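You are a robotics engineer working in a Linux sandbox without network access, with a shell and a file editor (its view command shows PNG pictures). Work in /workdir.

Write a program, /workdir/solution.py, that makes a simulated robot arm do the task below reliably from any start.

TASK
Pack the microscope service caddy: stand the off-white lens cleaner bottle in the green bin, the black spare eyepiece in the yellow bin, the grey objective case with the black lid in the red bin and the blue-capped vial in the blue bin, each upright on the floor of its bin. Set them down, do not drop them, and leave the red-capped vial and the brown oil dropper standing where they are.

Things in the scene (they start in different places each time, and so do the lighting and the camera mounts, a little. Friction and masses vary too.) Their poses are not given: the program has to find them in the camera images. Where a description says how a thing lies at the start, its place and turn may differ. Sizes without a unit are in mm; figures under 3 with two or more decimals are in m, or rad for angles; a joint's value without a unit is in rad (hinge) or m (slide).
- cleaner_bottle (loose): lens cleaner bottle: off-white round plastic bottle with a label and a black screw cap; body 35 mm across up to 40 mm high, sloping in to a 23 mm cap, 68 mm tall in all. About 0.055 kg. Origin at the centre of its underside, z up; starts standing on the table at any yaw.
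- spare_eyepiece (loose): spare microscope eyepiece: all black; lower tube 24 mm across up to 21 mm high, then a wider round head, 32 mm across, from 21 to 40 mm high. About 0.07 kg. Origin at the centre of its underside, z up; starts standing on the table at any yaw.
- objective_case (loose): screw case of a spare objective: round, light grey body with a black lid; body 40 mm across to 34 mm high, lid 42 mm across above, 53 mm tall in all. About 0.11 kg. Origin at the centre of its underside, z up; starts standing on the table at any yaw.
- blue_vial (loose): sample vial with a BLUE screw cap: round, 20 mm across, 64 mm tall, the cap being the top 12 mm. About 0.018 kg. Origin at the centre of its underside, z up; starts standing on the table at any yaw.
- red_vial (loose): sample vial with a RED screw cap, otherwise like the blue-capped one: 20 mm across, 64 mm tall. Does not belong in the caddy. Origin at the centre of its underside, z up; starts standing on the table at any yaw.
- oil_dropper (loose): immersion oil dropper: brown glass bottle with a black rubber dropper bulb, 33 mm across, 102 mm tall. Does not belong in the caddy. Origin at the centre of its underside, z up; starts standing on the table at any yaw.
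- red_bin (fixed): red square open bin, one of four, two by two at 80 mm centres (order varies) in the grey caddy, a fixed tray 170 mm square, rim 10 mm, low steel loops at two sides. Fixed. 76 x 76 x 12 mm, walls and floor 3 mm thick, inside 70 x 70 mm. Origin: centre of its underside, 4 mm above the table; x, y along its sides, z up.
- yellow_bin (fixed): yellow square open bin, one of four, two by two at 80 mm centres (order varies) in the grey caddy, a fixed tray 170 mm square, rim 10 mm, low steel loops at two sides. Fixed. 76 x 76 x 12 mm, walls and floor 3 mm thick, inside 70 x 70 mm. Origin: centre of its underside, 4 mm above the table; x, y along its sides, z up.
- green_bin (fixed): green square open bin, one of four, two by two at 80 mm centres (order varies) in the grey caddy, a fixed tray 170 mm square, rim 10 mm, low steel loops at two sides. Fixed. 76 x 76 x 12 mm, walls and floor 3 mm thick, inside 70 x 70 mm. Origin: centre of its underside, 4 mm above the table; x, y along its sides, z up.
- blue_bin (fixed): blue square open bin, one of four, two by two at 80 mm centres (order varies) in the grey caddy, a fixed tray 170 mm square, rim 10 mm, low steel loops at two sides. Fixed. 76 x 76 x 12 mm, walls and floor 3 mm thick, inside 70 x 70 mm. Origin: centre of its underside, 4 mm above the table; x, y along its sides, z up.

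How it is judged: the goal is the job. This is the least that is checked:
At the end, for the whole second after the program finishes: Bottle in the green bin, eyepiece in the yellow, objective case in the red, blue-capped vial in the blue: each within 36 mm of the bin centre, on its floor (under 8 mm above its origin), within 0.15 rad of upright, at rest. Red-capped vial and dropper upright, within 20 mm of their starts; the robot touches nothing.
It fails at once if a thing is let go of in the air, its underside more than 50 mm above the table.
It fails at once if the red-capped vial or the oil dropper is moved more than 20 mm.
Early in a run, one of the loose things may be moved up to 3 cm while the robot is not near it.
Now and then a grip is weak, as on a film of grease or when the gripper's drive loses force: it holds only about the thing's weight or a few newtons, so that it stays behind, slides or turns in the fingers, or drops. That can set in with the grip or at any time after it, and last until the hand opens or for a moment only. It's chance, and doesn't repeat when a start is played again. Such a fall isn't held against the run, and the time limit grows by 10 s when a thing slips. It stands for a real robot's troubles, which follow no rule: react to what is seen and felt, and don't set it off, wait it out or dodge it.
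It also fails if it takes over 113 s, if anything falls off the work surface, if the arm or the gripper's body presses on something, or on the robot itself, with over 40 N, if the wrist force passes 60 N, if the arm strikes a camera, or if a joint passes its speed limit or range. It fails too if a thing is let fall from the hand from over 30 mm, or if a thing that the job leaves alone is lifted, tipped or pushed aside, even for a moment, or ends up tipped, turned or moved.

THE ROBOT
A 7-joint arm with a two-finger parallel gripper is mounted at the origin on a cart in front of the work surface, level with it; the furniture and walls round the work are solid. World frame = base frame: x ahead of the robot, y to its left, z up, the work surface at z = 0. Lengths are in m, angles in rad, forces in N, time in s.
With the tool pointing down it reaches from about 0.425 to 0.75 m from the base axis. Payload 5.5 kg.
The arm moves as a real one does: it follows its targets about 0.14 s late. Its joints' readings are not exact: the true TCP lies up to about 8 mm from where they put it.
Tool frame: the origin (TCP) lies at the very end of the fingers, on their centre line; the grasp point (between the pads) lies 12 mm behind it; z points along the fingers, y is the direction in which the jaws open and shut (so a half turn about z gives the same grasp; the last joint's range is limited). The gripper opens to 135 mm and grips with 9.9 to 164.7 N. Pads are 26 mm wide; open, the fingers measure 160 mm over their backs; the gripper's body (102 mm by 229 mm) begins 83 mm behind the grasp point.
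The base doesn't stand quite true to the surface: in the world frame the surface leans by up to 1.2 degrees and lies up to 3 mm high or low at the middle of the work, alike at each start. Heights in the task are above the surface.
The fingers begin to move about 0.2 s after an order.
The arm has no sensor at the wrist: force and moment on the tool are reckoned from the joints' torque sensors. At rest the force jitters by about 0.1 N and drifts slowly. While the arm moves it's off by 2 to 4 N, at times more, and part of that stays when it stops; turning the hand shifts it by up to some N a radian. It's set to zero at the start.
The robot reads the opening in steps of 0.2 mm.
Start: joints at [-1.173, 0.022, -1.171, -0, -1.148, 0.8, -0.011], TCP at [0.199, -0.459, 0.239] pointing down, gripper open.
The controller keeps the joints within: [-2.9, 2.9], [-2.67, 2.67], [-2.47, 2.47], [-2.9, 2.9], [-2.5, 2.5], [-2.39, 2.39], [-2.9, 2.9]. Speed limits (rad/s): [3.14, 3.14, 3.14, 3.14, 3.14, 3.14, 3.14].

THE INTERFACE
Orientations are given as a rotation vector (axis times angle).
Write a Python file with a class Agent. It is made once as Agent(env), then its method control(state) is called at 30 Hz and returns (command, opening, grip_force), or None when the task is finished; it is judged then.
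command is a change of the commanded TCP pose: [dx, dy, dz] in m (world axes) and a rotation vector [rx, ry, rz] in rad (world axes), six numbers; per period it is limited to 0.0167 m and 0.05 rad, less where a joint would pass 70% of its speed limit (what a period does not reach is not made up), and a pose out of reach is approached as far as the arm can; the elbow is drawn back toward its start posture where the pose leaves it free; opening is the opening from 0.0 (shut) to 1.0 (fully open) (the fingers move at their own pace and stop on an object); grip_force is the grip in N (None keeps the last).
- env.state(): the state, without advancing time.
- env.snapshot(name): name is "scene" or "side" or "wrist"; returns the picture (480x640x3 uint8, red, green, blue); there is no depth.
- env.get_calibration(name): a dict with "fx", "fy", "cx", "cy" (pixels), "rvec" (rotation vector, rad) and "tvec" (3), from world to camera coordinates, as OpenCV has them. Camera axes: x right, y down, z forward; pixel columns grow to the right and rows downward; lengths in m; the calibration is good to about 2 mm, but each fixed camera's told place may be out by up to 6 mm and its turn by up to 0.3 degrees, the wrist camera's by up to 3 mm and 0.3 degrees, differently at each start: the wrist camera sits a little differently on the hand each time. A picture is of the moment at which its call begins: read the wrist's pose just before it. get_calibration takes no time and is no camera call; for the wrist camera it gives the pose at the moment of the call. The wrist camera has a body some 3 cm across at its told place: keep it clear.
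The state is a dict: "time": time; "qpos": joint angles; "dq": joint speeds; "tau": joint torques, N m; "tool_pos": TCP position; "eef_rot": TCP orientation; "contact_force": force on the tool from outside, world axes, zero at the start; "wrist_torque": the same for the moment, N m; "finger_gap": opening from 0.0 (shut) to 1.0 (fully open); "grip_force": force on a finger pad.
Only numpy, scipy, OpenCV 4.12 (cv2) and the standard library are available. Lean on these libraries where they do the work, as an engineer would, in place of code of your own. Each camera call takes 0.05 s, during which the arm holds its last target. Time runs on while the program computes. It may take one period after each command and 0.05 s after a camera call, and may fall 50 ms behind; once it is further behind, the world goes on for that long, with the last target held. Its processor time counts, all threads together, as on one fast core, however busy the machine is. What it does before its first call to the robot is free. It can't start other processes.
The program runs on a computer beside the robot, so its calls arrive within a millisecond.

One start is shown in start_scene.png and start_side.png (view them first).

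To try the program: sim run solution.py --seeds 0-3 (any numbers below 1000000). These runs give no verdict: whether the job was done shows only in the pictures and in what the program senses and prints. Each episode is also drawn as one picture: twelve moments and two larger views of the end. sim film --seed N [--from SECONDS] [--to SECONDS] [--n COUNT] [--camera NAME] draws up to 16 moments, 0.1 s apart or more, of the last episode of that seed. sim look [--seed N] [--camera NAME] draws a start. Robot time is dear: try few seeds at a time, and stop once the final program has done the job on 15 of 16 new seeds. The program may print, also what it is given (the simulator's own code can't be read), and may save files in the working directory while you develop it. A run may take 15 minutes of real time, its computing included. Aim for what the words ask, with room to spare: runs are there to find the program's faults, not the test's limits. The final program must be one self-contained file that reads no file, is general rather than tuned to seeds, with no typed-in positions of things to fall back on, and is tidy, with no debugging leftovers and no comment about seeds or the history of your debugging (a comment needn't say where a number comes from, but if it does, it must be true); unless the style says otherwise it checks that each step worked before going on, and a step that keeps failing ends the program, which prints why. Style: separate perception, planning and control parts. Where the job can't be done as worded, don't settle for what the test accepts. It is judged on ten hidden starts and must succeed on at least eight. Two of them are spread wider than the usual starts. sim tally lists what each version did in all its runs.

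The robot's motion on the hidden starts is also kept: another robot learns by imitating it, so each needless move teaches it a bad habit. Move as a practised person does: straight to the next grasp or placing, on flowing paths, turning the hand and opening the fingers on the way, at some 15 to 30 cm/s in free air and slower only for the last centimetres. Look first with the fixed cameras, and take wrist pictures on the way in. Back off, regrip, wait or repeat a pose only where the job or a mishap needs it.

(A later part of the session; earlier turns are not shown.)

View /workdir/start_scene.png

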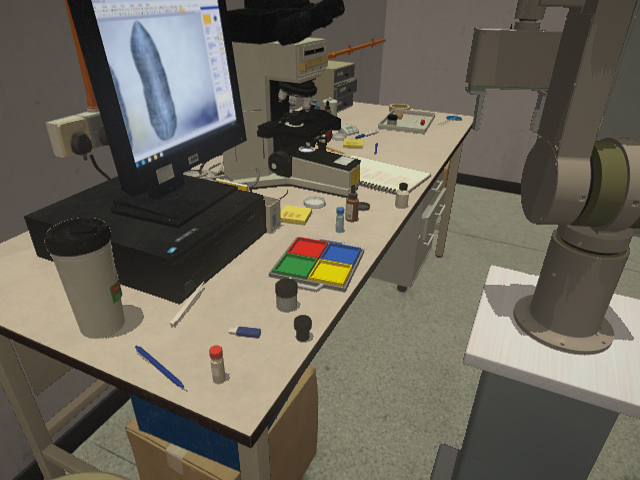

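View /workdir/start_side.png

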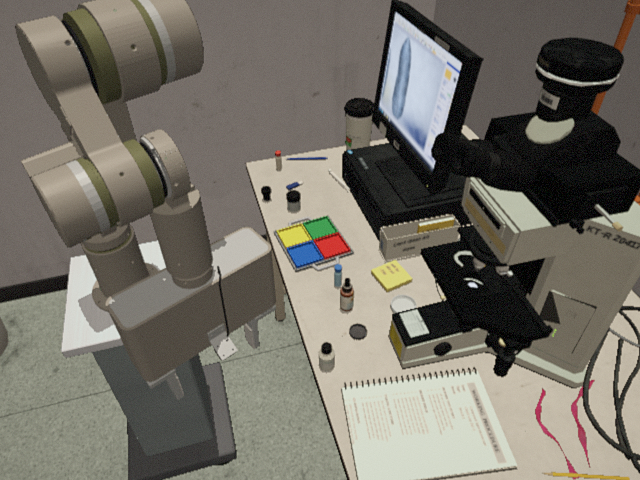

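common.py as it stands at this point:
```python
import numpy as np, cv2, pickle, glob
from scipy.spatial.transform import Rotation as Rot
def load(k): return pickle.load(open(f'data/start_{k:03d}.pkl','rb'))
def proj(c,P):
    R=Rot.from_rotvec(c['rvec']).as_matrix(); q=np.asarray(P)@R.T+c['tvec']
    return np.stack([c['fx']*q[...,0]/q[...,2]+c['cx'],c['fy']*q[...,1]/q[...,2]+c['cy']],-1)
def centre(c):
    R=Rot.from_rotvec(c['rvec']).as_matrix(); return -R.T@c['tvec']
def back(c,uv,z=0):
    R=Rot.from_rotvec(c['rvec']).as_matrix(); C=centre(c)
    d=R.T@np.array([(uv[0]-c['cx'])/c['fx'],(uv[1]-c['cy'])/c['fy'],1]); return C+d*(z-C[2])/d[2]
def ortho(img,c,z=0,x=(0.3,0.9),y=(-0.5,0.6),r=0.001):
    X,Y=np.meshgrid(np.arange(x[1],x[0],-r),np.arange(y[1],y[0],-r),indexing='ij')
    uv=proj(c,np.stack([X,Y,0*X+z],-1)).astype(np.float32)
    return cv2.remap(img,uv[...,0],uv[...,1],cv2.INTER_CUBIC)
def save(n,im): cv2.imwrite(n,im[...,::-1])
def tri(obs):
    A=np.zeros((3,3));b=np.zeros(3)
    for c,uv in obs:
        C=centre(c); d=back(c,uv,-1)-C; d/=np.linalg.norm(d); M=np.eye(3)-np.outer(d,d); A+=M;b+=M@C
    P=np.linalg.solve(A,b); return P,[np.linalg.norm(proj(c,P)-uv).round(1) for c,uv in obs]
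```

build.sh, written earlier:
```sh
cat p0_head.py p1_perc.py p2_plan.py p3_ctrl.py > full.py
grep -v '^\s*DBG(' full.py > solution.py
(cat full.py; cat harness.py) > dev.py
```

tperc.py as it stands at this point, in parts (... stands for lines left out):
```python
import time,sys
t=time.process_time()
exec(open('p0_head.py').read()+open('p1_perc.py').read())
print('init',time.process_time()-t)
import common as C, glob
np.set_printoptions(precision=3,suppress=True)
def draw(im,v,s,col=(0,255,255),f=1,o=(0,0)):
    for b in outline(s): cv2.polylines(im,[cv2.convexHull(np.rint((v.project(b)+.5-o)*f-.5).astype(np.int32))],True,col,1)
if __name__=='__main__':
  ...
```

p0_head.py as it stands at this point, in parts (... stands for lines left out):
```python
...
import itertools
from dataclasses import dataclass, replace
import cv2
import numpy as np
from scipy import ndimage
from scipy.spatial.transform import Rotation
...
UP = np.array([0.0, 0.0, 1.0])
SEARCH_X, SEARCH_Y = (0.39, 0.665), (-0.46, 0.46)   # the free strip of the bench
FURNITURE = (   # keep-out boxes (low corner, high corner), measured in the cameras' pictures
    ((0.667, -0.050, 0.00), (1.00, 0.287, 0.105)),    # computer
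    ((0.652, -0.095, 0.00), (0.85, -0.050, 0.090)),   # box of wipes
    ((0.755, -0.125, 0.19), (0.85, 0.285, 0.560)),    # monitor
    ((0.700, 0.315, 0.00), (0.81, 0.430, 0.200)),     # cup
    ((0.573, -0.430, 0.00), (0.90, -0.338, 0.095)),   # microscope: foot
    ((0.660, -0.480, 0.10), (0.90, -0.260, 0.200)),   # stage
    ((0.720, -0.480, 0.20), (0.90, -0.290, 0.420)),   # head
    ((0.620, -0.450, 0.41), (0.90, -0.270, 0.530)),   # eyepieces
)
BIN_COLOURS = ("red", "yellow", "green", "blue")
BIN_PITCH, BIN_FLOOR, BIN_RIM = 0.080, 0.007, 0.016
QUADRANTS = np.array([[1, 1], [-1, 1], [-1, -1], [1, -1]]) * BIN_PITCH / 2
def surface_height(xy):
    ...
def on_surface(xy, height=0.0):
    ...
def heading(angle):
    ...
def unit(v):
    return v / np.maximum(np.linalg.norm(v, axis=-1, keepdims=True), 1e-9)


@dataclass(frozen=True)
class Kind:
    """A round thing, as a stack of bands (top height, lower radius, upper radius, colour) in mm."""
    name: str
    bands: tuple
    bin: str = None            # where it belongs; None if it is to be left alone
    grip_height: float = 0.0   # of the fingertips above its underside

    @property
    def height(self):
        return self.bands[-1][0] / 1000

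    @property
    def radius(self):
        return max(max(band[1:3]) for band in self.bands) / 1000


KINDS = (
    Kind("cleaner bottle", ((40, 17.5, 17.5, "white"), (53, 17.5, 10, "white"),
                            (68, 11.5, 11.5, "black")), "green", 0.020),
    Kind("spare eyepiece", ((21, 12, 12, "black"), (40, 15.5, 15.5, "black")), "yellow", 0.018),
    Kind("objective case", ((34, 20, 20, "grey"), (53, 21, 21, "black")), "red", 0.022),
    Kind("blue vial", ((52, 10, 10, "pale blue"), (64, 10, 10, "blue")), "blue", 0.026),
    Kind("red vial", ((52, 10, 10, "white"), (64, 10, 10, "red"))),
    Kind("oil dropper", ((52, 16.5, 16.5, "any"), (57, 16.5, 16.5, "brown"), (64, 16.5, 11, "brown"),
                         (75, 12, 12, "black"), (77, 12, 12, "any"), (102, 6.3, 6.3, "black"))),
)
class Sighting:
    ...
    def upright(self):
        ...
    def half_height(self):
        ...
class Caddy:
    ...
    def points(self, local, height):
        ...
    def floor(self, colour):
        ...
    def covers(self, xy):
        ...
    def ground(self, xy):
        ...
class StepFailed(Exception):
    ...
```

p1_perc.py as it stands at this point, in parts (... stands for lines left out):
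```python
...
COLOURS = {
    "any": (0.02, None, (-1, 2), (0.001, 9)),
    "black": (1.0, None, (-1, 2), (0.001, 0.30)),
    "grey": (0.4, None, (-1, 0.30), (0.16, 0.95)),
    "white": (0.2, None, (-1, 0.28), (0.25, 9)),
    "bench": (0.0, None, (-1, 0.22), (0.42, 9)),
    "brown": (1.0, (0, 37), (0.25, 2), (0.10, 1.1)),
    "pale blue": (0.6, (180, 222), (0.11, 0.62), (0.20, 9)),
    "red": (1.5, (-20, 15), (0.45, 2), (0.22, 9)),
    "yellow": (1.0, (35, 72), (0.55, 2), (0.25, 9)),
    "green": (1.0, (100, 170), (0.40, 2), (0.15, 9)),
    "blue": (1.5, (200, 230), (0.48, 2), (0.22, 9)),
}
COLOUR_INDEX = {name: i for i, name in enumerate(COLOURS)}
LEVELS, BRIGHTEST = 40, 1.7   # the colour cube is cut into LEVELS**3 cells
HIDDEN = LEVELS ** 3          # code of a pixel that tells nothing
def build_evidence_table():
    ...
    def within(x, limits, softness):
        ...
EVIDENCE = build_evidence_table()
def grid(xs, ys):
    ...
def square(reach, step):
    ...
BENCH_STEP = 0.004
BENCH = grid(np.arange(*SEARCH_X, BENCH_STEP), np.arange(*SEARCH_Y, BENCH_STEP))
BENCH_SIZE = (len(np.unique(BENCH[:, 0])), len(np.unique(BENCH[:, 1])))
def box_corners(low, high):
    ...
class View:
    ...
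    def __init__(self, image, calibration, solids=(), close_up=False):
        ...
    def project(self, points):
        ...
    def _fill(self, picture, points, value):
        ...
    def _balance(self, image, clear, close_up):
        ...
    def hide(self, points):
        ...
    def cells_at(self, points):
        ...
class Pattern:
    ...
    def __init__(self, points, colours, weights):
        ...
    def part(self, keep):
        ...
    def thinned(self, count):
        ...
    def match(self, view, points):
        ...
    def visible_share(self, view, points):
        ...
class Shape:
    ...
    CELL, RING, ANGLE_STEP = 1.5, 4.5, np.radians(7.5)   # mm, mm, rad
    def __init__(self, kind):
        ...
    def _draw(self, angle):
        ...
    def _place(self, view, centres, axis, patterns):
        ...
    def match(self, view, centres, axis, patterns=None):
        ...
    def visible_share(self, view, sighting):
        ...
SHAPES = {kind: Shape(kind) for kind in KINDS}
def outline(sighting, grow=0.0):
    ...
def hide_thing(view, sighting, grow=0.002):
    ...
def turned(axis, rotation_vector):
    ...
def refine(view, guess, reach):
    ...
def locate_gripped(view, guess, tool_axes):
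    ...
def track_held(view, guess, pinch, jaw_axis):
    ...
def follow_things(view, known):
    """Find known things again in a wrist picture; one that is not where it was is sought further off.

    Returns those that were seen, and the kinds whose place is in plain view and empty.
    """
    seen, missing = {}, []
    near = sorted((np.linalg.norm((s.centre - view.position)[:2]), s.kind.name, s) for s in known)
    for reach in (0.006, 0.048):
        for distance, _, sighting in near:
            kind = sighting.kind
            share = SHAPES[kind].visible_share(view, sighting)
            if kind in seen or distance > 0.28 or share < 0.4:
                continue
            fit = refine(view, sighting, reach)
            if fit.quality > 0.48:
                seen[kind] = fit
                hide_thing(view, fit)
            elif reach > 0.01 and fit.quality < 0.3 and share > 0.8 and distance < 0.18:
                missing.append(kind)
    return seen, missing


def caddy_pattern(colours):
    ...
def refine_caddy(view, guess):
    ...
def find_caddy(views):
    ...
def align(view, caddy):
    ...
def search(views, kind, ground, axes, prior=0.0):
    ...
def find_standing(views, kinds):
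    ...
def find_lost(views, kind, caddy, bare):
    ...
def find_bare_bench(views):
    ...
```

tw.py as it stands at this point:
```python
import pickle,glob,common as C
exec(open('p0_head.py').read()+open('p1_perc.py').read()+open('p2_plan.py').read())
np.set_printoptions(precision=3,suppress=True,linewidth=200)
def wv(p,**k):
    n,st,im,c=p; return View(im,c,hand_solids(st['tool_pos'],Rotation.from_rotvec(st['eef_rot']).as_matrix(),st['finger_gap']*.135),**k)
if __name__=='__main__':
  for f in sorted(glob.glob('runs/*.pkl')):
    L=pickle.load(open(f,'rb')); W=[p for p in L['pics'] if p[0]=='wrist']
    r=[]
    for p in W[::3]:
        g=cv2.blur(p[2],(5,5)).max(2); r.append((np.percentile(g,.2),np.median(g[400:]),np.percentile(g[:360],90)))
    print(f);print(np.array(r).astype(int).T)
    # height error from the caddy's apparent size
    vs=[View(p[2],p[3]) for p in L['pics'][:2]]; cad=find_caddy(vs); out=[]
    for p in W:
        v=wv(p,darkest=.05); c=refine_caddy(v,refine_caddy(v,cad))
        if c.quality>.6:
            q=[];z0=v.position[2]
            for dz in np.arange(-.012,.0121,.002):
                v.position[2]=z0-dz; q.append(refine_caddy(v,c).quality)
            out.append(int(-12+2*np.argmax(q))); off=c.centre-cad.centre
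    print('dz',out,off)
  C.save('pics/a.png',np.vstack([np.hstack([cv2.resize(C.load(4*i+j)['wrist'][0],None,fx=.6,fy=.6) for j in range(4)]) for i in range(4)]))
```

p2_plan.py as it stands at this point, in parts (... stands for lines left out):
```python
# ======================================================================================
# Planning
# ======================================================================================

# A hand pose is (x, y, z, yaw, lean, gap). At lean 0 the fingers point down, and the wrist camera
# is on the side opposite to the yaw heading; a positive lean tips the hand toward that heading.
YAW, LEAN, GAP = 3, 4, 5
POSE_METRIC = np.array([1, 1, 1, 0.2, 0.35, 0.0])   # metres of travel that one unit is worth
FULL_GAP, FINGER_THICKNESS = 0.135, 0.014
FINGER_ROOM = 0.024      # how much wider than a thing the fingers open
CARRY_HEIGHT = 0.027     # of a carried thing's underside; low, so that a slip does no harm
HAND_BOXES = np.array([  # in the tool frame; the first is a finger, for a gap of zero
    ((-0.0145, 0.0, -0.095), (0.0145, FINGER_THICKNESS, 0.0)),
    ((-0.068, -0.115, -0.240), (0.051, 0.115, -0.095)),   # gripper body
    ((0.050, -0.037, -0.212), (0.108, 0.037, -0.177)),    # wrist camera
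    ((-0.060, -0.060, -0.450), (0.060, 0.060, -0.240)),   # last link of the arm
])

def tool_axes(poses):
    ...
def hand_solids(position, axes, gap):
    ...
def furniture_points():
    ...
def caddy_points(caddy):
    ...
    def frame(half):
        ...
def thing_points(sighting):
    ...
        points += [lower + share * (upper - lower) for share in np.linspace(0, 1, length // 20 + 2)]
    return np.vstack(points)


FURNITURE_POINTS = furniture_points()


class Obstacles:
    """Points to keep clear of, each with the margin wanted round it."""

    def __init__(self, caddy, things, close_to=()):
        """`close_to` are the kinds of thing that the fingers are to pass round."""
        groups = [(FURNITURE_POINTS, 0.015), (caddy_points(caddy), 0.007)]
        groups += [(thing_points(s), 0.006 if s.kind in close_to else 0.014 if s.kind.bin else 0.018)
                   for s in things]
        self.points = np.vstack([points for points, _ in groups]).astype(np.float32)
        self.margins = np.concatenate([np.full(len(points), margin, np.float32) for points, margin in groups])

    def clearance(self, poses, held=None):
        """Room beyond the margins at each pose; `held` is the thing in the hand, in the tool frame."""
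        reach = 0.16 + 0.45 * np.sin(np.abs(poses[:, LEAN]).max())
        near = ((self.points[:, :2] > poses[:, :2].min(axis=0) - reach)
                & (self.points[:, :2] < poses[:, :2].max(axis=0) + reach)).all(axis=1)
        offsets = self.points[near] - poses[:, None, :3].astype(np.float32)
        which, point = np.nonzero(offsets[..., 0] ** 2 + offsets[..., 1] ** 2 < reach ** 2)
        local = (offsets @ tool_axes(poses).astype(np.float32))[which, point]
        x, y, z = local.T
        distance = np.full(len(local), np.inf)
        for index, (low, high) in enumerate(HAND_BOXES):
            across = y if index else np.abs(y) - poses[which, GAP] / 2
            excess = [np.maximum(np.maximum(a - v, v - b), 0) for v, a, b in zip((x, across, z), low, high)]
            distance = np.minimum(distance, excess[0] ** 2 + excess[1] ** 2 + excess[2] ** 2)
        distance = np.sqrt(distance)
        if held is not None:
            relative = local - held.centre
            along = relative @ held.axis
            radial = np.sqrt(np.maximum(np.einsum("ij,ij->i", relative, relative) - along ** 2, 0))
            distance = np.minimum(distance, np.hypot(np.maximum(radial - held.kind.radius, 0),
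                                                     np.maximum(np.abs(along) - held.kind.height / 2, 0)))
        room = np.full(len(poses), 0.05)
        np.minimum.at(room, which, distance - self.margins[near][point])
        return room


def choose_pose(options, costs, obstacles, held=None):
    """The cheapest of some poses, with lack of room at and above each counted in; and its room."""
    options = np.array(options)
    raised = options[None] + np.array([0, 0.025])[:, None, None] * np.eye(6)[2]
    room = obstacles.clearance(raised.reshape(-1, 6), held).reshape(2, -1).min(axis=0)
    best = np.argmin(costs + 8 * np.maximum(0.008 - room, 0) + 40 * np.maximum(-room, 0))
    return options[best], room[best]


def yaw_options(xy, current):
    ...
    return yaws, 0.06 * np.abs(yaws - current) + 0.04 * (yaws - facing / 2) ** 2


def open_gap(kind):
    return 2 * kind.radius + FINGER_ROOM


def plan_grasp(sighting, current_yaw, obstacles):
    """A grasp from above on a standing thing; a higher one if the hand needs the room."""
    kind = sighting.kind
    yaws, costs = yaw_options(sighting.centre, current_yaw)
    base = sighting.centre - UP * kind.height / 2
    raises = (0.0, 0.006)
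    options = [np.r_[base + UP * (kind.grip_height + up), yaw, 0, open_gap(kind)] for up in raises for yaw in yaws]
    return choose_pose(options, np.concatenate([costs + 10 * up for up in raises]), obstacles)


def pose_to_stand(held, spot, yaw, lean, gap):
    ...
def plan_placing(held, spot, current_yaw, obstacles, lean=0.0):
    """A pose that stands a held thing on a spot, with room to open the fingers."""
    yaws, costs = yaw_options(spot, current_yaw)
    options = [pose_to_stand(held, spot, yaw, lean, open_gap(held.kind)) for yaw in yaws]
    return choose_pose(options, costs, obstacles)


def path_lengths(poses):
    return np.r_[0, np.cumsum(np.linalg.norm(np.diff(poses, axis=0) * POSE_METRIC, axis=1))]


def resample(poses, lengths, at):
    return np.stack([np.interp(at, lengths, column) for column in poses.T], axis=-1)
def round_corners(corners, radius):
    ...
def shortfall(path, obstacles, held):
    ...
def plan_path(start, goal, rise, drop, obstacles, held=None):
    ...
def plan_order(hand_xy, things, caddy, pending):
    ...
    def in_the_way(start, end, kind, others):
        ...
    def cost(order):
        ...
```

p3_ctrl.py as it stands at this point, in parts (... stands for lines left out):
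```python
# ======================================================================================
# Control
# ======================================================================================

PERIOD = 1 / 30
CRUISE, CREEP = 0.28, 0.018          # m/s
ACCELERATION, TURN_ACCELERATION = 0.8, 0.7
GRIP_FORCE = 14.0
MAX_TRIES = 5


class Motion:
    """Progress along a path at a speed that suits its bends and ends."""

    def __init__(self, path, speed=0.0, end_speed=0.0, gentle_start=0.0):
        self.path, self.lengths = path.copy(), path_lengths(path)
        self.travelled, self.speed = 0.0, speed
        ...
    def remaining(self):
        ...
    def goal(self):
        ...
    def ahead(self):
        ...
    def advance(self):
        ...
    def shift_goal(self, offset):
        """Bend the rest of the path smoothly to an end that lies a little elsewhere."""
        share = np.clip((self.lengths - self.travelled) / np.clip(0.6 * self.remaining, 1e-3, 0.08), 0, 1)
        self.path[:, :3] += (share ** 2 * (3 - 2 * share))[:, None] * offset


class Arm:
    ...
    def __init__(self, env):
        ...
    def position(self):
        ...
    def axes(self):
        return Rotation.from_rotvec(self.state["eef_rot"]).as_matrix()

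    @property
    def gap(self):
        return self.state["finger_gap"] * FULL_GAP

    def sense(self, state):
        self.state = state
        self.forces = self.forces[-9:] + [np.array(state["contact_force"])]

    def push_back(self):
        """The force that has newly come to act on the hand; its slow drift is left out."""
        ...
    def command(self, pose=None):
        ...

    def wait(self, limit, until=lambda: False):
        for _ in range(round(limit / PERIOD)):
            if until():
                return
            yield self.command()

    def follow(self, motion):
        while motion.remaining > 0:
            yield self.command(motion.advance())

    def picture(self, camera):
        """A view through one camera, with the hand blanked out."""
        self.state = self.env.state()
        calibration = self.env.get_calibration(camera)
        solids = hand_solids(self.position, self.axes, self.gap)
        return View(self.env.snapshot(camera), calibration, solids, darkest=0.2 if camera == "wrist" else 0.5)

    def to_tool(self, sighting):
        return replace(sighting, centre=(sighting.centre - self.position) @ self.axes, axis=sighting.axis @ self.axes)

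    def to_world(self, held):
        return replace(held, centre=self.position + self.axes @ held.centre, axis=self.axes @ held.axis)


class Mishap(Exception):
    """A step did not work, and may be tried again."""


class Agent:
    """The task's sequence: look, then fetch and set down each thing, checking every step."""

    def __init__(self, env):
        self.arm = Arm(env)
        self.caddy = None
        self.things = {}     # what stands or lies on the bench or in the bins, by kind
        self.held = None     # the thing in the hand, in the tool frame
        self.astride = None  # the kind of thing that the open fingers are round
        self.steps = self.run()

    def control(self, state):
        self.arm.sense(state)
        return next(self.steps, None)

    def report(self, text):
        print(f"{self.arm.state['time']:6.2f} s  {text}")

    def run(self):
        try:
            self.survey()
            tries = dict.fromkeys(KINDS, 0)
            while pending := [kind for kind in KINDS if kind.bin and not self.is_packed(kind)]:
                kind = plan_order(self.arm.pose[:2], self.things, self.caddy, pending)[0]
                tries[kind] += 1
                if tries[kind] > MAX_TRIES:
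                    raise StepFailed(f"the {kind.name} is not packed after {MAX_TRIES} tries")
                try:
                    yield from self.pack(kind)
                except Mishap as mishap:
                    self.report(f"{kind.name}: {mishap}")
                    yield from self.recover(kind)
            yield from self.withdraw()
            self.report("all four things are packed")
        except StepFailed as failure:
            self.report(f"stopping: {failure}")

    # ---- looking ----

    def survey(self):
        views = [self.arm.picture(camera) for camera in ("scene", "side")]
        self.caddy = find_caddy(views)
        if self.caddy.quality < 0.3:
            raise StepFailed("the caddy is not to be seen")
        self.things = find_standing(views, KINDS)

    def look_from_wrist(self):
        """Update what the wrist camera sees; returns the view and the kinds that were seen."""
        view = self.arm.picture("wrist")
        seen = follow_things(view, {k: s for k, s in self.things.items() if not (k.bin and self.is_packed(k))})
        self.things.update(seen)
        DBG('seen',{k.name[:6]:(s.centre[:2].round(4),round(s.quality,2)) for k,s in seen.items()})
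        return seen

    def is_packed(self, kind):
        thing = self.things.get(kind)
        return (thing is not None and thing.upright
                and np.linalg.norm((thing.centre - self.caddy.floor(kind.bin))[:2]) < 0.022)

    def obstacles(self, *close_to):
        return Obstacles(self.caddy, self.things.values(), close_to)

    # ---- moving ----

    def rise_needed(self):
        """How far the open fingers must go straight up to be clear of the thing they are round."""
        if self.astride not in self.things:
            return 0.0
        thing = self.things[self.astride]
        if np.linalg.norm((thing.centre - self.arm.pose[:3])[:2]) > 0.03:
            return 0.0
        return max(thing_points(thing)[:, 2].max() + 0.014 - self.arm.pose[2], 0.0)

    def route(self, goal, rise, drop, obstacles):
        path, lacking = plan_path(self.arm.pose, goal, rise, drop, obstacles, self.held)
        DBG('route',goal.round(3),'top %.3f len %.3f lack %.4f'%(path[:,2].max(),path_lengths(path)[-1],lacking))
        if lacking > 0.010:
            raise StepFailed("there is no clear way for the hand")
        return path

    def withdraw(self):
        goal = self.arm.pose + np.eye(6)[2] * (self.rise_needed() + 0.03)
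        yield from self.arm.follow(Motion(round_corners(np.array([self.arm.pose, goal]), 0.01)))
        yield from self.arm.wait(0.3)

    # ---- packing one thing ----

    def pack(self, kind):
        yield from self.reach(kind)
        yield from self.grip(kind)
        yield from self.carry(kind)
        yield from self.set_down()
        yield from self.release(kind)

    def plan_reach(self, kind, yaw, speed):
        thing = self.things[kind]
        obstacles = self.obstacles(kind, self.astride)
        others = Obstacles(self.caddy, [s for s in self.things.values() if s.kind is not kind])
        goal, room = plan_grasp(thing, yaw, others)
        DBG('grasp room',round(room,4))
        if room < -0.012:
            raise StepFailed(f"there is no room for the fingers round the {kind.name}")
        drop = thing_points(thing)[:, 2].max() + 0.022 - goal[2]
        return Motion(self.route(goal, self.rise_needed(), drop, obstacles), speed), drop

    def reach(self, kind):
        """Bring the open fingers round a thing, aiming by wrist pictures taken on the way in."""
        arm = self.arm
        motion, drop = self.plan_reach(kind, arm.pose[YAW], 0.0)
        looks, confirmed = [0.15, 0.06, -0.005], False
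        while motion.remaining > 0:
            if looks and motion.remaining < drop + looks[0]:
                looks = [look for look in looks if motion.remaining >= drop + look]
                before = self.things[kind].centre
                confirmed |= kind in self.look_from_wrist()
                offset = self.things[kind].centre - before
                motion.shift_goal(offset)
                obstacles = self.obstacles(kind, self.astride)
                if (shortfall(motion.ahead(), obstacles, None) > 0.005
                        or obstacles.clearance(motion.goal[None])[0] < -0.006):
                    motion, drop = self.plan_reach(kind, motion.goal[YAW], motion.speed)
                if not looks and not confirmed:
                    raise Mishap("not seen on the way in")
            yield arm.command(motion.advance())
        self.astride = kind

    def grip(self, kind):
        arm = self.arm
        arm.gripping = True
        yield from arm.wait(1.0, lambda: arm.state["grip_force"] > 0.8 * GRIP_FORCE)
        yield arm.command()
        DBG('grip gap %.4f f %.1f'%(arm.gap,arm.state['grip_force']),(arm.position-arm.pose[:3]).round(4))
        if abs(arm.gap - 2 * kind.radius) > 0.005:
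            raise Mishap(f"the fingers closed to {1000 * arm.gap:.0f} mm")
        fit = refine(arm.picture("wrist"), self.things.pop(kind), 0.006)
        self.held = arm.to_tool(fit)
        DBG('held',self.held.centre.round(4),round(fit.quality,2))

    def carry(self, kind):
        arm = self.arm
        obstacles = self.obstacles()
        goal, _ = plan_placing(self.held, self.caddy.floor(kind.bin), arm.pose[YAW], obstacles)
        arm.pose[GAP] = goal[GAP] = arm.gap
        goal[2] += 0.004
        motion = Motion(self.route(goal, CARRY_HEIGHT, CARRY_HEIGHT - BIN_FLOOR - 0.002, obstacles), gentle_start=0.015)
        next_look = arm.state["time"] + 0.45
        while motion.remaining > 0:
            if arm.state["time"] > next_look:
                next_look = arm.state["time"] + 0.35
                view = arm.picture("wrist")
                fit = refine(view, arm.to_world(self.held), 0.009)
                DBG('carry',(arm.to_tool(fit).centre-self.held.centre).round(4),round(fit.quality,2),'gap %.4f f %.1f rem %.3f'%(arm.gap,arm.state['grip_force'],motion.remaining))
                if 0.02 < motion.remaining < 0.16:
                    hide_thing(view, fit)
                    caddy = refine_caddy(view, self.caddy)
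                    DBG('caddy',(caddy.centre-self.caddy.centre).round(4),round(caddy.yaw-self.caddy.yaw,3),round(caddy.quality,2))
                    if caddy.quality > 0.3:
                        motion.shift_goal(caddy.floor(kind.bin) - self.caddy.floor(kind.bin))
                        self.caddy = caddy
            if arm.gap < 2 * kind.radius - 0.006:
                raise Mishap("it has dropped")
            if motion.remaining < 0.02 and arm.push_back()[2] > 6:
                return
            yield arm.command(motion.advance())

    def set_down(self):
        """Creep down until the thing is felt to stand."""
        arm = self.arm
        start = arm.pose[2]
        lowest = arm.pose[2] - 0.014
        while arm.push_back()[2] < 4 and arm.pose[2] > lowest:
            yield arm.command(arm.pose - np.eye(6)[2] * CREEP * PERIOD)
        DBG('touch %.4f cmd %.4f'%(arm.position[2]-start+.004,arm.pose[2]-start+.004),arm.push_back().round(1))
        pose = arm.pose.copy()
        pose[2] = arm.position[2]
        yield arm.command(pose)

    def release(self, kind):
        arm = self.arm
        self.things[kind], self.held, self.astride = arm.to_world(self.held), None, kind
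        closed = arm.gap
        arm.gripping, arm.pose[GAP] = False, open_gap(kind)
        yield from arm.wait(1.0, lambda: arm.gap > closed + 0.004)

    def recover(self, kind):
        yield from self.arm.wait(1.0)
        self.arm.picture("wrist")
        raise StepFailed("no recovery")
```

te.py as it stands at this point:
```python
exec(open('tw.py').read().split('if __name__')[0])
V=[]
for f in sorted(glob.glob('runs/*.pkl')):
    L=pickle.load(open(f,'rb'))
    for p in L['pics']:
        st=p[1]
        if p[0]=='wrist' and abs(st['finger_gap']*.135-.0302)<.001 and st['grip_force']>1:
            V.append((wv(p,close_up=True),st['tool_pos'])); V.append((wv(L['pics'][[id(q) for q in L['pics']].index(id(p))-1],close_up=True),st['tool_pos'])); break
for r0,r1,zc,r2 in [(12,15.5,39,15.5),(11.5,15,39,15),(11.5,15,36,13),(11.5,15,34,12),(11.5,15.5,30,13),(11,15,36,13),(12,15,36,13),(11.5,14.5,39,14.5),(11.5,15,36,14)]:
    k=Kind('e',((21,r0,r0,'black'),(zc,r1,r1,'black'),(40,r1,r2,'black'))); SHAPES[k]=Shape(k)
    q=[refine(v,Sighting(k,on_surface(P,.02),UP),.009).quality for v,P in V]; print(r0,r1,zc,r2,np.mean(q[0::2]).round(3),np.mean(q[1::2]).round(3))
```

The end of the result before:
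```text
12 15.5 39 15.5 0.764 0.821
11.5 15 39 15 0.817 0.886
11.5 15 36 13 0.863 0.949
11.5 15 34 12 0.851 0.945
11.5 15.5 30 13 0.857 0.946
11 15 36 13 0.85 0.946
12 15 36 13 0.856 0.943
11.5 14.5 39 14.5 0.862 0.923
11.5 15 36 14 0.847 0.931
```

```bash
cd /workdir; python3 - <<'E'
s=open('p0_head.py').read()
s=s.replace('''((21, 12, 12, "black"), (40, 15.5, 15.5, "black")), "yellow", 0.018),''','''((21, 11.5, 11.5, "black"), (36, 15, 15, "black"),
                            (40, 15, 13, "black")), "yellow", 0.018),''')
open('p0_head.py','w').write(s)

s=open('p1_perc.py').read()
s=s.replace("if fit.quality > 0.48:","if fit.quality > (0.45 if reach < 0.01 else 0.55):")
open('p1_perc.py','w').write(s)

s=open('p2_plan.py').read()
s=s.replace('''HAND_BOXES =''','''PAD_HALF_WIDTH, PINCH_DEPTH = 0.013, 0.012
HALF_TURN_UP = np.pi / 4   # a lying thing is taken at this lean and stood up at the opposite one
WRIST_LENGTH, WRIST_RADII = 0.40, (0.43, 0.72)   # the wrist's distance from the TCP, and from the base
HAND_BOXES =''')
s=s.replace("YAW, LEAN, GAP = 3, 4, 5\n","YAW, LEAN, GAP = 3, 4, 5\nRISE = np.eye(6)[2]\n").replace("np.eye(6)[2]\n    room","RISE\n    room")
i=s.index('class Obstacles'); j=s.index('    def clearance')
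s=s[:i]+'''class Obstacles:
    """Points to keep clear of, each with the margin wanted round it."""

    def __init__(self, caddy, things, close_to=(), stale=()):
        """The fingers may pass closely round the kinds `close_to`; the `stale` may have been moved."""
        groups = [(FURNITURE_POINTS, 0.015), (caddy_points(caddy), 0.007)]
        for thing in things:
            margin = 0.006 if thing.kind in close_to else 0.014 if thing.kind.bin else 0.018
            groups.append((thing_points(thing), margin))
            if thing.kind in stale:
                groups.append((outline(thing, grow=0.03)[-1], margin))
        self.points = np.vstack([points for points, _ in groups]).astype(np.float32)
        self.margins = np.concatenate([np.full(len(points), margin, np.float32) for points, margin in groups])

'''+s[j:]
s=s.replace("        local = (offsets @ tool_axes(poses).astype(np.float32))[which, point]","        axes = tool_axes(poses)\n        local = (offsets @ axes.astype(np.float32))[which, point]")
s=s.replace('''        room = np.full(len(poses), 0.05)
''','''        tip = np.linalg.norm(poses[:, :2], axis=1)
        wrist = np.linalg.norm(poses[:, :2] - WRIST_LENGTH * axes[:, :2, 2], axis=1)
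        room = 0.02 - np.maximum(np.minimum(tip, WRIST_RADII[0]) - wrist,
                                 wrist - np.maximum(tip, WRIST_RADII[1])).clip(min=0)
''').replace('''"""Room beyond the margins at each pose; `held` is the thing in the hand, in the tool frame."""''','''"""Room beyond the margins at each pose, negative too if a lean takes the wrist out of reach.

        `held` is the thing in the hand, in the tool frame.
        """''')
i=s.index('def plan_grasp'); j=s.index('def path_lengths')
s=s[:i]+'''def grasp_lying(thing, lean, flipped=False):
    """The pose that takes a lying thing across its axis, leaning over its cap unless `flipped`."""
    kind = thing.kind
    facing = np.arctan2(thing.centre[1], thing.centre[0])
    yaw = np.arctan2(thing.axis[1], thing.axis[0]) + np.pi * flipped
    pose = np.array([0, 0, 0, (yaw - facing + np.pi) % (2 * np.pi) - np.pi + facing, lean, open_gap(kind)])
    lowest_edge = (thing.centre + thing.axis * (kind.grip_height + PINCH_DEPTH - kind.height / 2)
                   - UP * min(kind.radius - 0.003, PINCH_DEPTH))
    pose[:3] = lowest_edge + (PAD_HALF_WIDTH * tool_axes(pose)[:, 0] if lean else 0)
    return pose


def within_turn(pose):
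    return abs(pose[YAW] - np.arctan2(pose[1], pose[0])) < np.radians(145)


def plan_grasp(thing, lean, current_yaw, obstacles):
    """A grasp on a thing, and the room that it leaves; it is higher or narrower if the room is needed."""
    kind = thing.kind
    if thing.upright:
        yaws, costs = yaw_options(thing.centre, current_yaw)
        tip = thing.centre + UP * (kind.grip_height - kind.height / 2)
        options = np.array([np.r_[tip, yaw, 0, open_gap(kind)] for yaw in yaws])
        alternative = 0.006 * RISE
    else:
        options = np.array([grasp_lying(thing, lean, flipped) for flipped in (False, True)[:1 if lean else 2]])
        costs = np.array([0.1 * i + (0 if within_turn(pose) else 9) for i, pose in enumerate(options)])
        alternative = -0.010 * np.eye(6)[GAP]
    pose, room = choose_pose(np.vstack([options, options + alternative]), np.r_[costs, costs + 0.06], obstacles)
    return pose, room if within_turn(pose) else -1.0


def pose_to_rest(held, spot, yaw, lean):
    """The hand pose that brings a held thing to rest on a spot, with the fingers as they will open."""
    pose = np.array([0, 0, 0, yaw, lean, open_gap(held.kind)])
    axes = tool_axes(pose)
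    pose[:3] = spot + UP * replace(held, axis=axes @ held.axis).half_height - axes @ held.centre
    return pose


def lean_to_stand(held, tolerance=0.0):
    """The least lean of the hand at which a held thing is upright within a tolerance."""
    lean = np.arctan2(held.axis[0], -held.axis[2])
    return np.clip(lean - np.clip(lean, -tolerance, tolerance), -HALF_TURN_UP, HALF_TURN_UP)


def plan_placing(held, spot, lean, current_yaw, obstacles):
    """A pose that rests a held thing on a spot, and the room that it leaves."""
    yaws, costs = yaw_options(spot, current_yaw)
    return choose_pose([pose_to_rest(held, spot, yaw, lean) for yaw in yaws], costs, obstacles, held)


def free_spots(bare, near):
    """Places well inside the bare parts of the bench and within reach, the nearest first."""
    depth = ndimage.distance_transform_edt(bare.reshape(BENCH_SIZE), BENCH_STEP)
    usable = np.zeros(BENCH_SIZE, bool)
    usable[::4, ::4] = depth[::4, ::4] > 0.032
    spots = BENCH[usable.ravel()]
    spots = spots[(spots[:, 0] > 0.435) & (spots[:, 0] < 0.61) & (np.abs(spots[:, 1]) < 0.39)]
    return on_surface(spots[np.argsort(np.linalg.norm(spots - near[:2], axis=1))])


def plan_rest(held, spots, lean, current_yaw, obstacles):
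    """A pose that rests a held thing on the first of some spots that has room."""
    for spot in spots:
        pose, room = plan_placing(held, spot, lean, current_yaw, obstacles)
        if room > -0.003:
            return pose
    raise StepFailed(f"there is no room to set down the {held.kind.name}")


def plan_relaying(held, spots, obstacles):
    """A pose that lays a lying thing down again, where and how the leaning hand can take it."""
    flipped = held.axis[0] > 0
    angles = np.radians([side * angle for angle in (90, 75, 105, 60, 120) for side in (1, -1)])
    for spot in spots:
        centre = spot + UP * held.kind.radius
        leaning = np.array([grasp_lying(Sighting(held.kind, centre, heading(a)), HALF_TURN_UP) for a in angles])
        laying = np.array([pose_to_rest(held, spot, a - np.sign(a) * np.pi * flipped, 0) for a in angles])
        room = np.minimum(obstacles.clearance(leaning) - 0.004, obstacles.clearance(laying, held))
        for pose in laying[room > 0]:
            if within_turn(pose):
                return pose
    raise StepFailed(f"there is no room to stand the {held.kind.name} up")


'''+s[j:]
open('p2_plan.py','w').write(s)

s=open('p3_ctrl.py').read()
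s=s.replace("0.28, 0.018 ","0.28, 0.016 ").replace("MAX_TRIES = 5","HOVER = 0.004                        # above the expected touch, where the creeping begins\nMAX_MISHAPS = 6                      # with any one thing")
s=s.replace('darkest=0.2 if camera == "wrist" else 0.5','close_up=camera == "wrist"')
s=s.replace('''    def follow(self, motion):
        while motion.remaining > 0:
            yield self.command(motion.advance())
''','''    def follow(self, motion):
        while motion.remaining > 0:
            yield self.command(motion.advance())

    def rise(self, height):
        yield from self.follow(Motion(round_corners(np.array([self.pose, self.pose + height * RISE]), 0.01)))

    def yield_to_contact(self):
        """Bring the target, which runs ahead of the arm, back to where the arm is."""
        return self.command(np.r_[self.position, self.pose[YAW:]])

    def creep_down(self, lowest):
        """Go down slowly until something is felt, or the TCP is at the `lowest` height."""
        while self.push_back()[2] < 4 and self.position[2] > lowest and self.pose[2] > lowest - 0.012:
            yield self.command(self.pose - CREEP * PERIOD * RISE)
        DBG('touch %.4f cmd %.4f'%(self.position[2]-lowest,self.pose[2]-lowest),self.push_back().round(1))
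        yield self.command(self.pose + (self.position[2] - self.pose[2]) * RISE)

    def settle(self):
        """Wait for the arm to arrive; make up for any part of the commands that it has cut short."""
        goal = self.pose.copy()
        for _ in range(3):
            yield from self.wait(0.6, lambda: np.linalg.norm(self.position - goal[:3]) < 0.002)
            turn = Rotation.from_matrix(self.axes @ self.commanded_axes.T).magnitude()
            if np.linalg.norm(self.position - goal[:3]) < 0.004 and turn < 0.04:
                return
            DBG('settle',(self.position-goal[:3]).round(4),turn)
            start, start_axes = self.position, self.axes
            turn = Rotation.from_matrix(tool_axes(goal) @ start_axes.T).as_rotvec()
            for _ in range(15):
                _, opening, force = self.command()
                yield np.r_[goal[:3] - start, turn] / 15, opening, force
        raise StepFailed("the arm cannot reach its pose")
''')
s=s[:s.index('class Mishap')]+'''class Mishap(Exception):
    """A step with one thing did not work, and may be tried again."""

    def __init__(self, kind, what):
        super().__init__(f"{kind.name}: {what}")
        self.kind = kind


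class Agent:
    """The task's sequence: look, then fetch and set down each thing, checking every step."""

    def __init__(self, env):
        self.arm = Arm(env)
        self.caddy = None
        self.bare = None       # which points of the bench are free of clutter
        self.things = {}       # what stands or lies on the bench or in the bins, by kind
        self.held = None       # the thing in the hand, in the tool frame
        self.astride = None    # the kind of thing that the open fingers were last round
        self.unchecked = None  # the kind of thing that was let go of and has not been seen since
        self.steps = self.run()

    def control(self, state):
        self.arm.sense(state)
        return next(self.steps, None)

    def report(self, text):
        print(f"{self.arm.state['time']:6.2f} s  {text}")

    def run(self):
        try:
            yield from self.work()
            self.report("all four things stand in their bins")
        except StepFailed as failure:
            self.report(f"stopping: {failure}")

    def work(self):
        self.survey()
        troubled = [kind for kind, thing in self.things.items() if thing.quality < 0.1]
        mishaps = dict.fromkeys(KINDS, 0)
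        while True:
            try:
                while troubled:
                    yield from self.recover(troubled.pop())
                kind = self.next_kind()
                if kind is None:
                    yield from self.withdraw()
                    return
                yield from self.pack(kind) if self.things[kind].upright else self.stand_up(kind)
            except Mishap as mishap:
                self.report(str(mishap))
                troubled.append(mishap.kind)
                mishaps[mishap.kind] += 1
                if mishaps[mishap.kind] > MAX_MISHAPS:
                    raise StepFailed(f"too many mishaps with the {mishap.kind.name}") from None

    def next_kind(self):
        pending = [kind for kind in KINDS if kind.bin and not self.is_packed(kind)]
        urgent = [kind for kind in pending if kind is self.astride or not self.things[kind].upright]
        if urgent or not pending:
            return urgent[0] if urgent else None
        return plan_order(self.arm.pose[:2], self.things, self.caddy, pending)[0]

    def is_packed(self, kind):
        thing = self.things[kind]
        return (kind.bin is not None and thing.upright
                and np.linalg.norm((thing.centre - self.caddy.floor(kind.bin))[:2]) < 0.033 - kind.radius)

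    # ---- looking ----

    def survey(self):
        views = [self.arm.picture(camera) for camera in FIXED_CAMERAS]
        self.caddy = find_caddy(views)
        if self.caddy.quality < 0.3:
            raise StepFailed("the caddy is not to be seen")
        for view in views:
            align(view, self.caddy)
        self.things = find_standing(views, KINDS)
        self.bare = find_bare_bench(views)
        DBG('survey',self.caddy.centre.round(3),round(self.caddy.yaw,2),{k.name[:6]:(s.centre[:2].round(3),round(s.quality,2)) for k,s in self.things.items()})

    def update(self, view):
        """Bring the things and the caddy up to date from a wrist view; returns the seen and the missing."""
        seen, missing = follow_things(view, self.things.values())
        self.things.update(seen)
        DBG('seen',{k.name[:6]:(s.centre[:2].round(4),round(s.quality,2)) for k,s in seen.items()},'MISSING '+str([k.name for k in missing]) if missing else '')
        if np.linalg.norm(view.position[:2] - self.caddy.centre) < 0.2:
            caddy = refine_caddy(view, self.caddy)
            DBG('caddy',(caddy.centre-self.caddy.centre).round(4),round(caddy.yaw-self.caddy.yaw,3),round(caddy.quality,2))
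            if caddy.quality > 0.35:
                self.caddy = caddy
        return seen, missing

    def check_released(self):
        """See that the thing just let go of rests as it was put."""
        kind, self.unchecked = self.unchecked, None
        view = self.arm.picture("wrist")
        fit = refine(view, self.things[kind], 0.009)
        DBG('released',kind.name,round(fit.quality,2),(fit.centre-self.things[kind].centre).round(4))
        if fit.quality < 0.4:
            raise Mishap(kind, "not where it was let go of")
        self.things[kind] = fit

    def check_hold(self, view):
        """See whether the held thing has moved in the fingers, and blank it out of the view."""
        arm = self.arm
        pinch = arm.position - PINCH_DEPTH * arm.axes[:, 2]
        fit, slide, swing = track_held(view, arm.to_world(self.held), pinch, arm.axes[:, 1])
        DBG('hold %.4f %.2f q%.2f/%.2f'%(slide,swing,fit.quality,self.held.quality))
        hide_thing(view, fit)
        moved = abs(slide) > 0.005 or abs(swing) > 0.15
        if moved and fit.quality > 0.3:
            self.held = arm.to_tool(fit)
            return False
        return fit.quality > 0.4 * self.held.quality

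    # ---- moving ----

    def obstacles(self, close_to=(), stale=(), without=None):
        return Obstacles(self.caddy, [s for s in self.things.values() if s.kind is not without], close_to, stale)

    def height_over(self, kind, pose):
        """How far up the open fingers must be from a pose round a thing, to be clear of it."""
        thing = self.things.get(kind)
        if thing is None or np.linalg.norm((thing.centre - pose[:3])[:2]) > 0.035:
            return 0.0
        lowest_edge = pose[2] - PAD_HALF_WIDTH * abs(np.sin(pose[LEAN]))
        return max(thing.centre[2] + thing.half_height + 0.014 - lowest_edge, 0.0)

    def route(self, goal, rise, drop, obstacles):
        path, lacking = plan_path(self.arm.pose, goal, rise, drop, obstacles, self.held)
        DBG('route',goal.round(3),'top %.3f len %.3f lack %.4f'%(path[:,2].max(),path_lengths(path)[-1],lacking))
        if lacking > 0.012:
            raise StepFailed("there is no clear way for the hand")
        return path

    def step(self, motion, kind):
        """The next command along a path, unless the hand has struck something."""
        if np.linalg.norm(self.arm.push_back()) > 15:
            yield self.arm.yield_to_contact()
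            raise Mishap(kind, "the hand has met with something")
        yield self.arm.command(motion.advance())

    def withdraw(self):
        """Lift the hand off the last thing, and see that the packed ones are still in place."""
        yield from self.arm.rise(self.height_over(self.astride, self.arm.pose) + 0.02)
        if self.unchecked:
            self.check_released()
        yield from self.arm.wait(0.2)
        _, missing = self.update(self.arm.picture("wrist"))
        for kind in KINDS:
            if kind.bin and (kind in missing or not self.is_packed(kind)):
                raise Mishap(kind, "no longer in place")

    # ---- taking hold ----

    def plan_reach(self, kind, lean, yaw, speed=0.0):
        """The way to a grasp, and the length of its last, straight descent."""
        pose, thing = self.arm.pose, self.things[kind]
        goal, room = plan_grasp(thing, lean, yaw, self.obstacles(without=kind))
        DBG('grasp room',round(room,4))
        if room < -0.012:
            raise StepFailed(f"there is no room for the fingers round the {kind.name}")
        if not thing.upright:
            goal[2] += HOVER
        rise, drop = self.height_over(self.astride, pose), self.height_over(kind, goal) + 0.008
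        if kind is self.astride and rise > 0 and (thing.upright or abs(goal[YAW] - pose[YAW]) < 0.2):
            rise = drop = 0.0 if abs(goal[LEAN] - pose[LEAN]) < 0.1 else 0.012
        stale = [k for k, s in self.things.items() if not self.is_packed(k)
                 and min(np.linalg.norm(s.centre[:2] - end[:2]) for end in (pose, goal)) > 0.11]
        path = self.route(goal, rise, drop, self.obstacles((kind, self.astride), stale))
        return Motion(path, speed), rise, drop

    def reach(self, kind, lean=0.0):
        """Bring the open fingers round a thing, aiming by wrist pictures taken on the way in."""
        motion, rise, drop = self.plan_reach(kind, lean, self.arm.pose[YAW])
        confirmed = drop < 0.015   # the fingers are round it already
        looks = [] if confirmed else [0.15, 0.06, -0.005]   # at these distances before the descent
        while motion.remaining > 0:
            if self.unchecked and motion.travelled > rise:
                self.check_released()
            elif looks and not self.unchecked and motion.remaining < drop + looks[0]:
                looks = [look for look in looks if motion.remaining >= drop + look]
                before = self.things[kind]
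                confirmed |= kind in self.update(self.arm.picture("wrist"))[0]
                if not looks and not confirmed:
                    raise Mishap(kind, "not seen on the way in")
                offset = self.things[kind].centre - before.centre
                motion.shift_goal(np.r_[offset, np.cross(before.axis, self.things[kind].axis)[2], 0, 0])
                obstacles = self.obstacles((kind, self.astride))
                if (shortfall(motion.ahead(), obstacles, None) > 0.005
                        or obstacles.clearance(motion.goal[None])[0] < -0.006
                        or np.linalg.norm(offset) > 0.25 * motion.remaining):
                    motion, _, drop = self.plan_reach(kind, lean, motion.goal[YAW], motion.speed)
            yield from self.step(motion, kind)
        self.astride = kind
        if not self.things[kind].upright:
            yield from self.arm.settle()
            yield from self.arm.creep_down(motion.goal[2] - HOVER)
        elif np.linalg.norm((self.arm.position - self.arm.pose[:3])[:2]) > 0.006:
            yield from self.arm.settle()

    def grip(self, kind):
        arm = self.arm
        arm.gripping = True
        yield from arm.wait(0.8, lambda: arm.state["grip_force"] > 0.8 * GRIP_FORCE)
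        yield arm.command()
        DBG('grip gap %.4f f %.1f'%(arm.gap,arm.state['grip_force']),(arm.position-arm.pose[:3]).round(4))
        if abs(arm.gap - 2 * kind.radius) > 0.004 or arm.grip_is_weak:
            raise Mishap(kind, f"poor grip: {1000 * arm.gap:.0f} mm, {arm.state['grip_force']:.1f} N")
        thing = self.things.pop(kind)
        if not thing.upright:   # the jaws have turned it square
            thing = replace(thing, axis=unit(thing.axis - (thing.axis @ arm.axes[:, 1]) * arm.axes[:, 1]))
        self.held = arm.to_tool(locate_gripped(arm.picture("wrist"), thing, arm.axes))
        DBG('held',self.held.centre.round(4),self.held.axis.round(2),round(self.held.quality,2))

    # ---- carrying and setting down ----

    def plan_carry(self, goal, speed=0.0, lift=True):
        """The way to just above a goal for the closed hand, with the thing's underside kept low."""
        arm = self.arm
        arm.pose[GAP] = arm.gap
        goal = np.r_[goal[:3] + HOVER * UP, goal[YAW:GAP], arm.gap]

        def to_carry_height(pose):
            axes = tool_axes(pose)
            centre = pose[:3] + axes @ self.held.centre
            underside = centre[2] - replace(self.held, axis=axes @ self.held.axis).half_height
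            return max(surface_height(centre) + CARRY_HEIGHT - underside, 0.0)

        rise, drop = (to_carry_height(pose) if lift else 0.0 for pose in (arm.pose, goal))
        return Motion(self.route(goal, rise, drop, self.obstacles()), speed, gentle_start=0.0 if speed else 0.6 * rise)

    def carry(self, goal):
        """Carry the held thing to a goal, watching the grip, the things on the way and the caddy."""
        arm, kind = self.arm, self.held.kind
        motion, gap = self.plan_carry(goal), arm.gap
        to_bin = self.caddy.covers(goal)
        next_look = arm.state["time"] + 0.45
        while motion.remaining > 0:
            landing = motion.remaining < 0.015
            if landing and arm.push_back()[2] > 6:
                break
            if arm.gap < gap - 0.003 or (arm.grip_is_weak and not landing):
                raise Mishap(kind, f"the grip is failing: {1000 * arm.gap:.0f} mm, {arm.state['grip_force']:.1f} N")
            if arm.state["time"] > next_look and not landing:
                next_look = arm.state["time"] + 0.35
                view, bin_before = arm.picture("wrist"), self.caddy.floor(kind.bin)
                if not self.check_hold(view):
                    raise Mishap(kind, "it has slipped in the fingers")
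                self.update(view)
                if to_bin:
                    motion.shift_goal(np.r_[self.caddy.floor(kind.bin) - bin_before, 0, 0, 0])
                if motion.remaining > 0.05 and shortfall(motion.ahead(), self.obstacles(), self.held) > 0.007:
                    motion = self.plan_carry(motion.goal - HOVER * RISE, motion.speed)
            yield from self.step(motion, kind)
        if motion.goal[LEAN]:
            yield from arm.settle()
        yield from arm.creep_down(motion.goal[2] - HOVER - 0.006)

    def release(self):
        arm, thing = self.arm, self.arm.to_world(self.held)
        thing = replace(thing, axis=UP if thing.upright else unit(thing.axis * [1, 1, 0]))
        self.things[thing.kind] = replace(thing, centre=self.caddy.ground(thing.centre) + UP * thing.half_height)
        self.held, self.astride, self.unchecked = None, thing.kind, thing.kind
        yield from arm.open(open_gap(thing.kind))

    def pack(self, kind):
        yield from self.reach(kind)
        yield from self.grip(kind)
        goal, _ = plan_placing(self.held, self.caddy.floor(kind.bin), 0.0, self.arm.pose[YAW], self.obstacles())
        yield from self.carry(goal)
        yield from self.release()

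    # ---- mishaps ----

    def recover(self, kind):
        """Get the hand empty and the thing's place known again."""
        arm = self.arm
        if self.held is not None:
            yield from self.put_aside()
        if arm.gripping and kind in self.things and self.astride is kind:
            yield from arm.open(open_gap(kind))
            self.unchecked = kind
        if self.unchecked is kind:
            yield from arm.wait(0.25)
            self.check_released()
        else:
            yield from self.look_for(kind)

    def put_aside(self):
        """Set a slipping thing down on the nearest clear spot, or in its bin if that is near."""
        arm, kind = self.arm, self.held.kind
        self.check_hold(arm.picture("wrist"))
        thing = arm.to_world(self.held)
        here = arm.pose[:3] + tool_axes(arm.pose) @ self.held.centre
        spots, lean = list(free_spots(self.bare, here)), arm.pose[LEAN]
        lifted = thing.centre[2] - thing.half_height - self.caddy.ground(thing.centre)[2]
        if lifted < 0.01 and np.linalg.norm((here - self.gripped_at)[:2]) < 0.015:
            spots.insert(0, self.caddy.ground(self.gripped_at))
        if thing.upright:
            lean = lean_to_stand(self.held, 0.1)
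            floor = self.caddy.floor(kind.bin)
            if np.linalg.norm((floor - here)[:2]) < np.linalg.norm((spots[0] - here)[:2]) + 0.06:
                spots.insert(0, floor)
        goal = plan_rest(self.held, spots, lean, arm.pose[YAW], self.obstacles())
        motion = self.plan_carry(goal, lift=np.linalg.norm((goal - arm.pose)[:2]) > 0.025)
        while motion.remaining > 0 and arm.gap > EMPTY_GAP and arm.push_back()[2] < 6:
            yield arm.command(motion.advance())
        if arm.gap > EMPTY_GAP:
            yield from arm.creep_down(goal[2] - 0.008)
            yield from self.release()
        else:
            self.report(f"{kind.name}: it has dropped")
            self.things[kind], self.held, self.astride = arm.to_world(self.held), None, None

    def look_for(self, kind):
        """Look down on a thing's last known place, and search the whole bench with all cameras."""
        arm = self.arm
        last = self.things[kind].centre
        goal = np.r_[np.clip(last[0], 0.45, 0.58), np.clip(last[1], -0.36, 0.36), 0.14, 0, 0, open_gap(kind)]
        goal[YAW] = np.clip(arm.pose[YAW], -1.2, 1.2)
        rise = max(0.09 - arm.pose[2], 0.0)
        arm.pose[GAP] = arm.gap
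        yield from arm.follow(Motion(self.route(goal, rise, 0.0, self.obstacles(without=kind))))
        arm.gripping, self.astride, self.unchecked = False, None, None
        yield from arm.wait(0.5)
        for attempt in range(3):
            views = [arm.picture(camera) for camera in ("wrist",) + FIXED_CAMERAS]
            others = [s for s in self.things.values() if s.kind is not kind]
            self.things.update(follow_things(views[0], others)[0])
            for view in views[1:]:
                align(view, self.caddy)
            for view, other in itertools.product(views, self.things.values()):
                if other.kind is not kind:
                    hide_thing(view, other, 0.003)
            found = find_lost(views, kind, self.caddy, self.bare)
            DBG('found',found.centre.round(4),found.axis.round(2),round(found.quality,2))
            if found.quality > 0.25:
                self.things[kind] = found
                return
            if attempt < 2:   # the hand may be hiding it
                goal[1] += -0.15 * np.sign(goal[1]) if attempt == 0 else -0.2 * np.sign(last[1])
                yield from arm.follow(Motion(self.route(goal, 0.0, 0.0, self.obstacles(without=kind))))
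                yield from arm.wait(0.3)
        raise StepFailed(f"the {kind.name} is nowhere to be seen")

    def stand_up(self, kind):
        """Take a lying thing with the hand leaning one way, and stand it with the hand leaning the other."""
        arm = self.arm
        if plan_grasp(self.things[kind], HALF_TURN_UP, arm.pose[YAW], self.obstacles(without=kind))[1] < 0:
            yield from self.reach(kind)
            yield from self.grip(kind)
            yield from self.carry(plan_relaying(self.held, free_spots(self.bare, arm.position), self.obstacles()))
            yield from self.release()
            yield from self.recover(kind)
        yield from self.reach(kind, HALF_TURN_UP)
        yield from self.grip(kind)
        spots = free_spots(self.bare, arm.position)
        yield from self.carry(plan_rest(self.held, spots, lean_to_stand(self.held), arm.pose[YAW], self.obstacles()))
        yield from self.release()
        yield from self.recover(kind)
'''
s=s.replace("self.path[:, :3] += (share","self.path += (share").replace("an end that lies a little elsewhere","an end pose that differs a little")
s=s.replace('''    def sense(self''','''    @property
    def grip_is_weak(self):
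        return self.state["grip_force"] < 0.7 * GRIP_FORCE

    def sense(self''')
s=s.replace('''    def yield_to_contact''','''    def open(self, gap):
        """Open the fingers, and return as soon as they have let go."""
        closed = self.gap
        self.gripping, self.pose[GAP] = False, gap
        yield from self.wait(1.0, lambda: self.gap > closed + 0.004)
        if self.gap < closed + 0.002:
            raise StepFailed("the fingers do not open")

    def yield_to_contact''')
s=s.replace("GRIP_FORCE = 14.0\n",'GRIP_FORCE = 14.0\nEMPTY_GAP = 0.008                    # fingers closer than this hold nothing\nFIXED_CAMERAS = ("scene", "side")\n')
s=s.replace("        self.astride = None    #","        self.gripped_at = None  # where it was taken from\n        self.astride = None    #")
s=s.replace("        thing = self.things.pop(kind)\n","        thing = self.things.pop(kind)\n        self.gripped_at = thing.centre\n")
open('p3_ctrl.py','w').write(s)
E
sh build.sh; python3 -c "
from common import *
for f in sorted(glob.glob('runs/*.pkl')):
    L=pickle.load(open(f,'rb')); F=np.array([s['contact_force'] for s,p in L['log']]); z=np.array([s['tool_pos'][2] for s,p in L['log']])
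    pb=np.array([F[i]-np.median(F[i-9:i-2],0) for i in range(9,len(F))]); m=z[9:]>.055
    print(np.linalg.norm(pb[m],axis=1).max().round(1), pb[m][:,2].max().round(1))
"; mkdir -p old; mv runs/* old/; sim run dev.py --seeds 1-4 | tee out.txt
```

```text
5.1 5.0
6.1 3.8
5.0 4.4
5.0 3.2
5.5 3.5
4.7 2.5
5.8 4.1
seed 1: ran (32.07 s, 1.02 s of it while the program computed)
  peaks (forces smoothed over 0.04 s; joint_speed as a share of its limit): {'wrist_N': 22.07, 'joint_speed': 0.27}
  printed:
      5.97 s  cleaner bottle: the hand has met with something
     12.54 s  spare eyepiece: the hand has met with something
     19.22 s  blue vial: the hand has met with something
     28.48 s  spare eyepiece: no longer in place
     30.63 s  all four things stand in their bins
    log 272533
seed 2: ran (27.1 s, 0.8 s of it while the program computed)
  peaks (forces smoothed over 0.04 s; joint_speed as a share of its limit): {'wrist_N': 24.89, 'joint_speed': 0.3}
  printed:
      7.14 s  blue vial: the hand has met with something
     11.98 s  blue vial: the grip is failing: 19 mm, 6.7 N
     18.82 s  objective case: the hand has met with something
     25.75 s  all four things stand in their bins
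    log 85a556
seed 3: ran (51.41 s, 0.68 s of it while the program computed)
  peaks (forces smoothed over 0.04 s; joint_speed as a share of its limit): {'wrist_N': 23.32, 'joint_speed': 0.49}
  printed:
      6.01 s  objective case: the hand has met with something
     12.07 s  blue vial: the hand has met with something
     19.02 s  cleaner bottle: the hand has met with something
     24.84 s  cleaner bottle: poor grip: 0 mm, 0.0 N
     30.34 s  cleaner bottle: poor grip: 0 mm, 0.0 N
     38.27 s  cleaner bottle: poor grip: 0 mm, 0.0 N
     44.84 s  cleaner bottle: poor grip: 0 mm, 0.0 N
     48.19 s  cleaner bottle: poor grip: 0 mm, 0.0 N
     50.11 s  cleaner bottle: poor grip: 0 mm, 2.6 N
     50.11 s  stopping: too many mishaps with the cleaner bottle
    log ed5c26
seed 4: ran (30.64 s, 0.61 s of it while the program computed)
  peaks (forces smoothed over 0.04 s; joint_speed as a share of its limit): {'wrist_N': 24.75, 'joint_speed': 0.27}
  printed:
      5.31 s  objective case: the hand has met with something
     18.79 s  spare eyepiece: the hand has met with something
     26.64 s  blue vial: the hand has met with something
     29.29 s  all four things stand in their bins
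    log 0297c9
seed 1 drawn, picture: /workdir/pics/film_29_1.png
seed 2 drawn, picture: /workdir/pics/film_29_2.png
seed 3 drawn, picture: /workdir/pics/film_29_3.png
seed 4 drawn, picture: /workdir/pics/film_29_4.png
4 run
```

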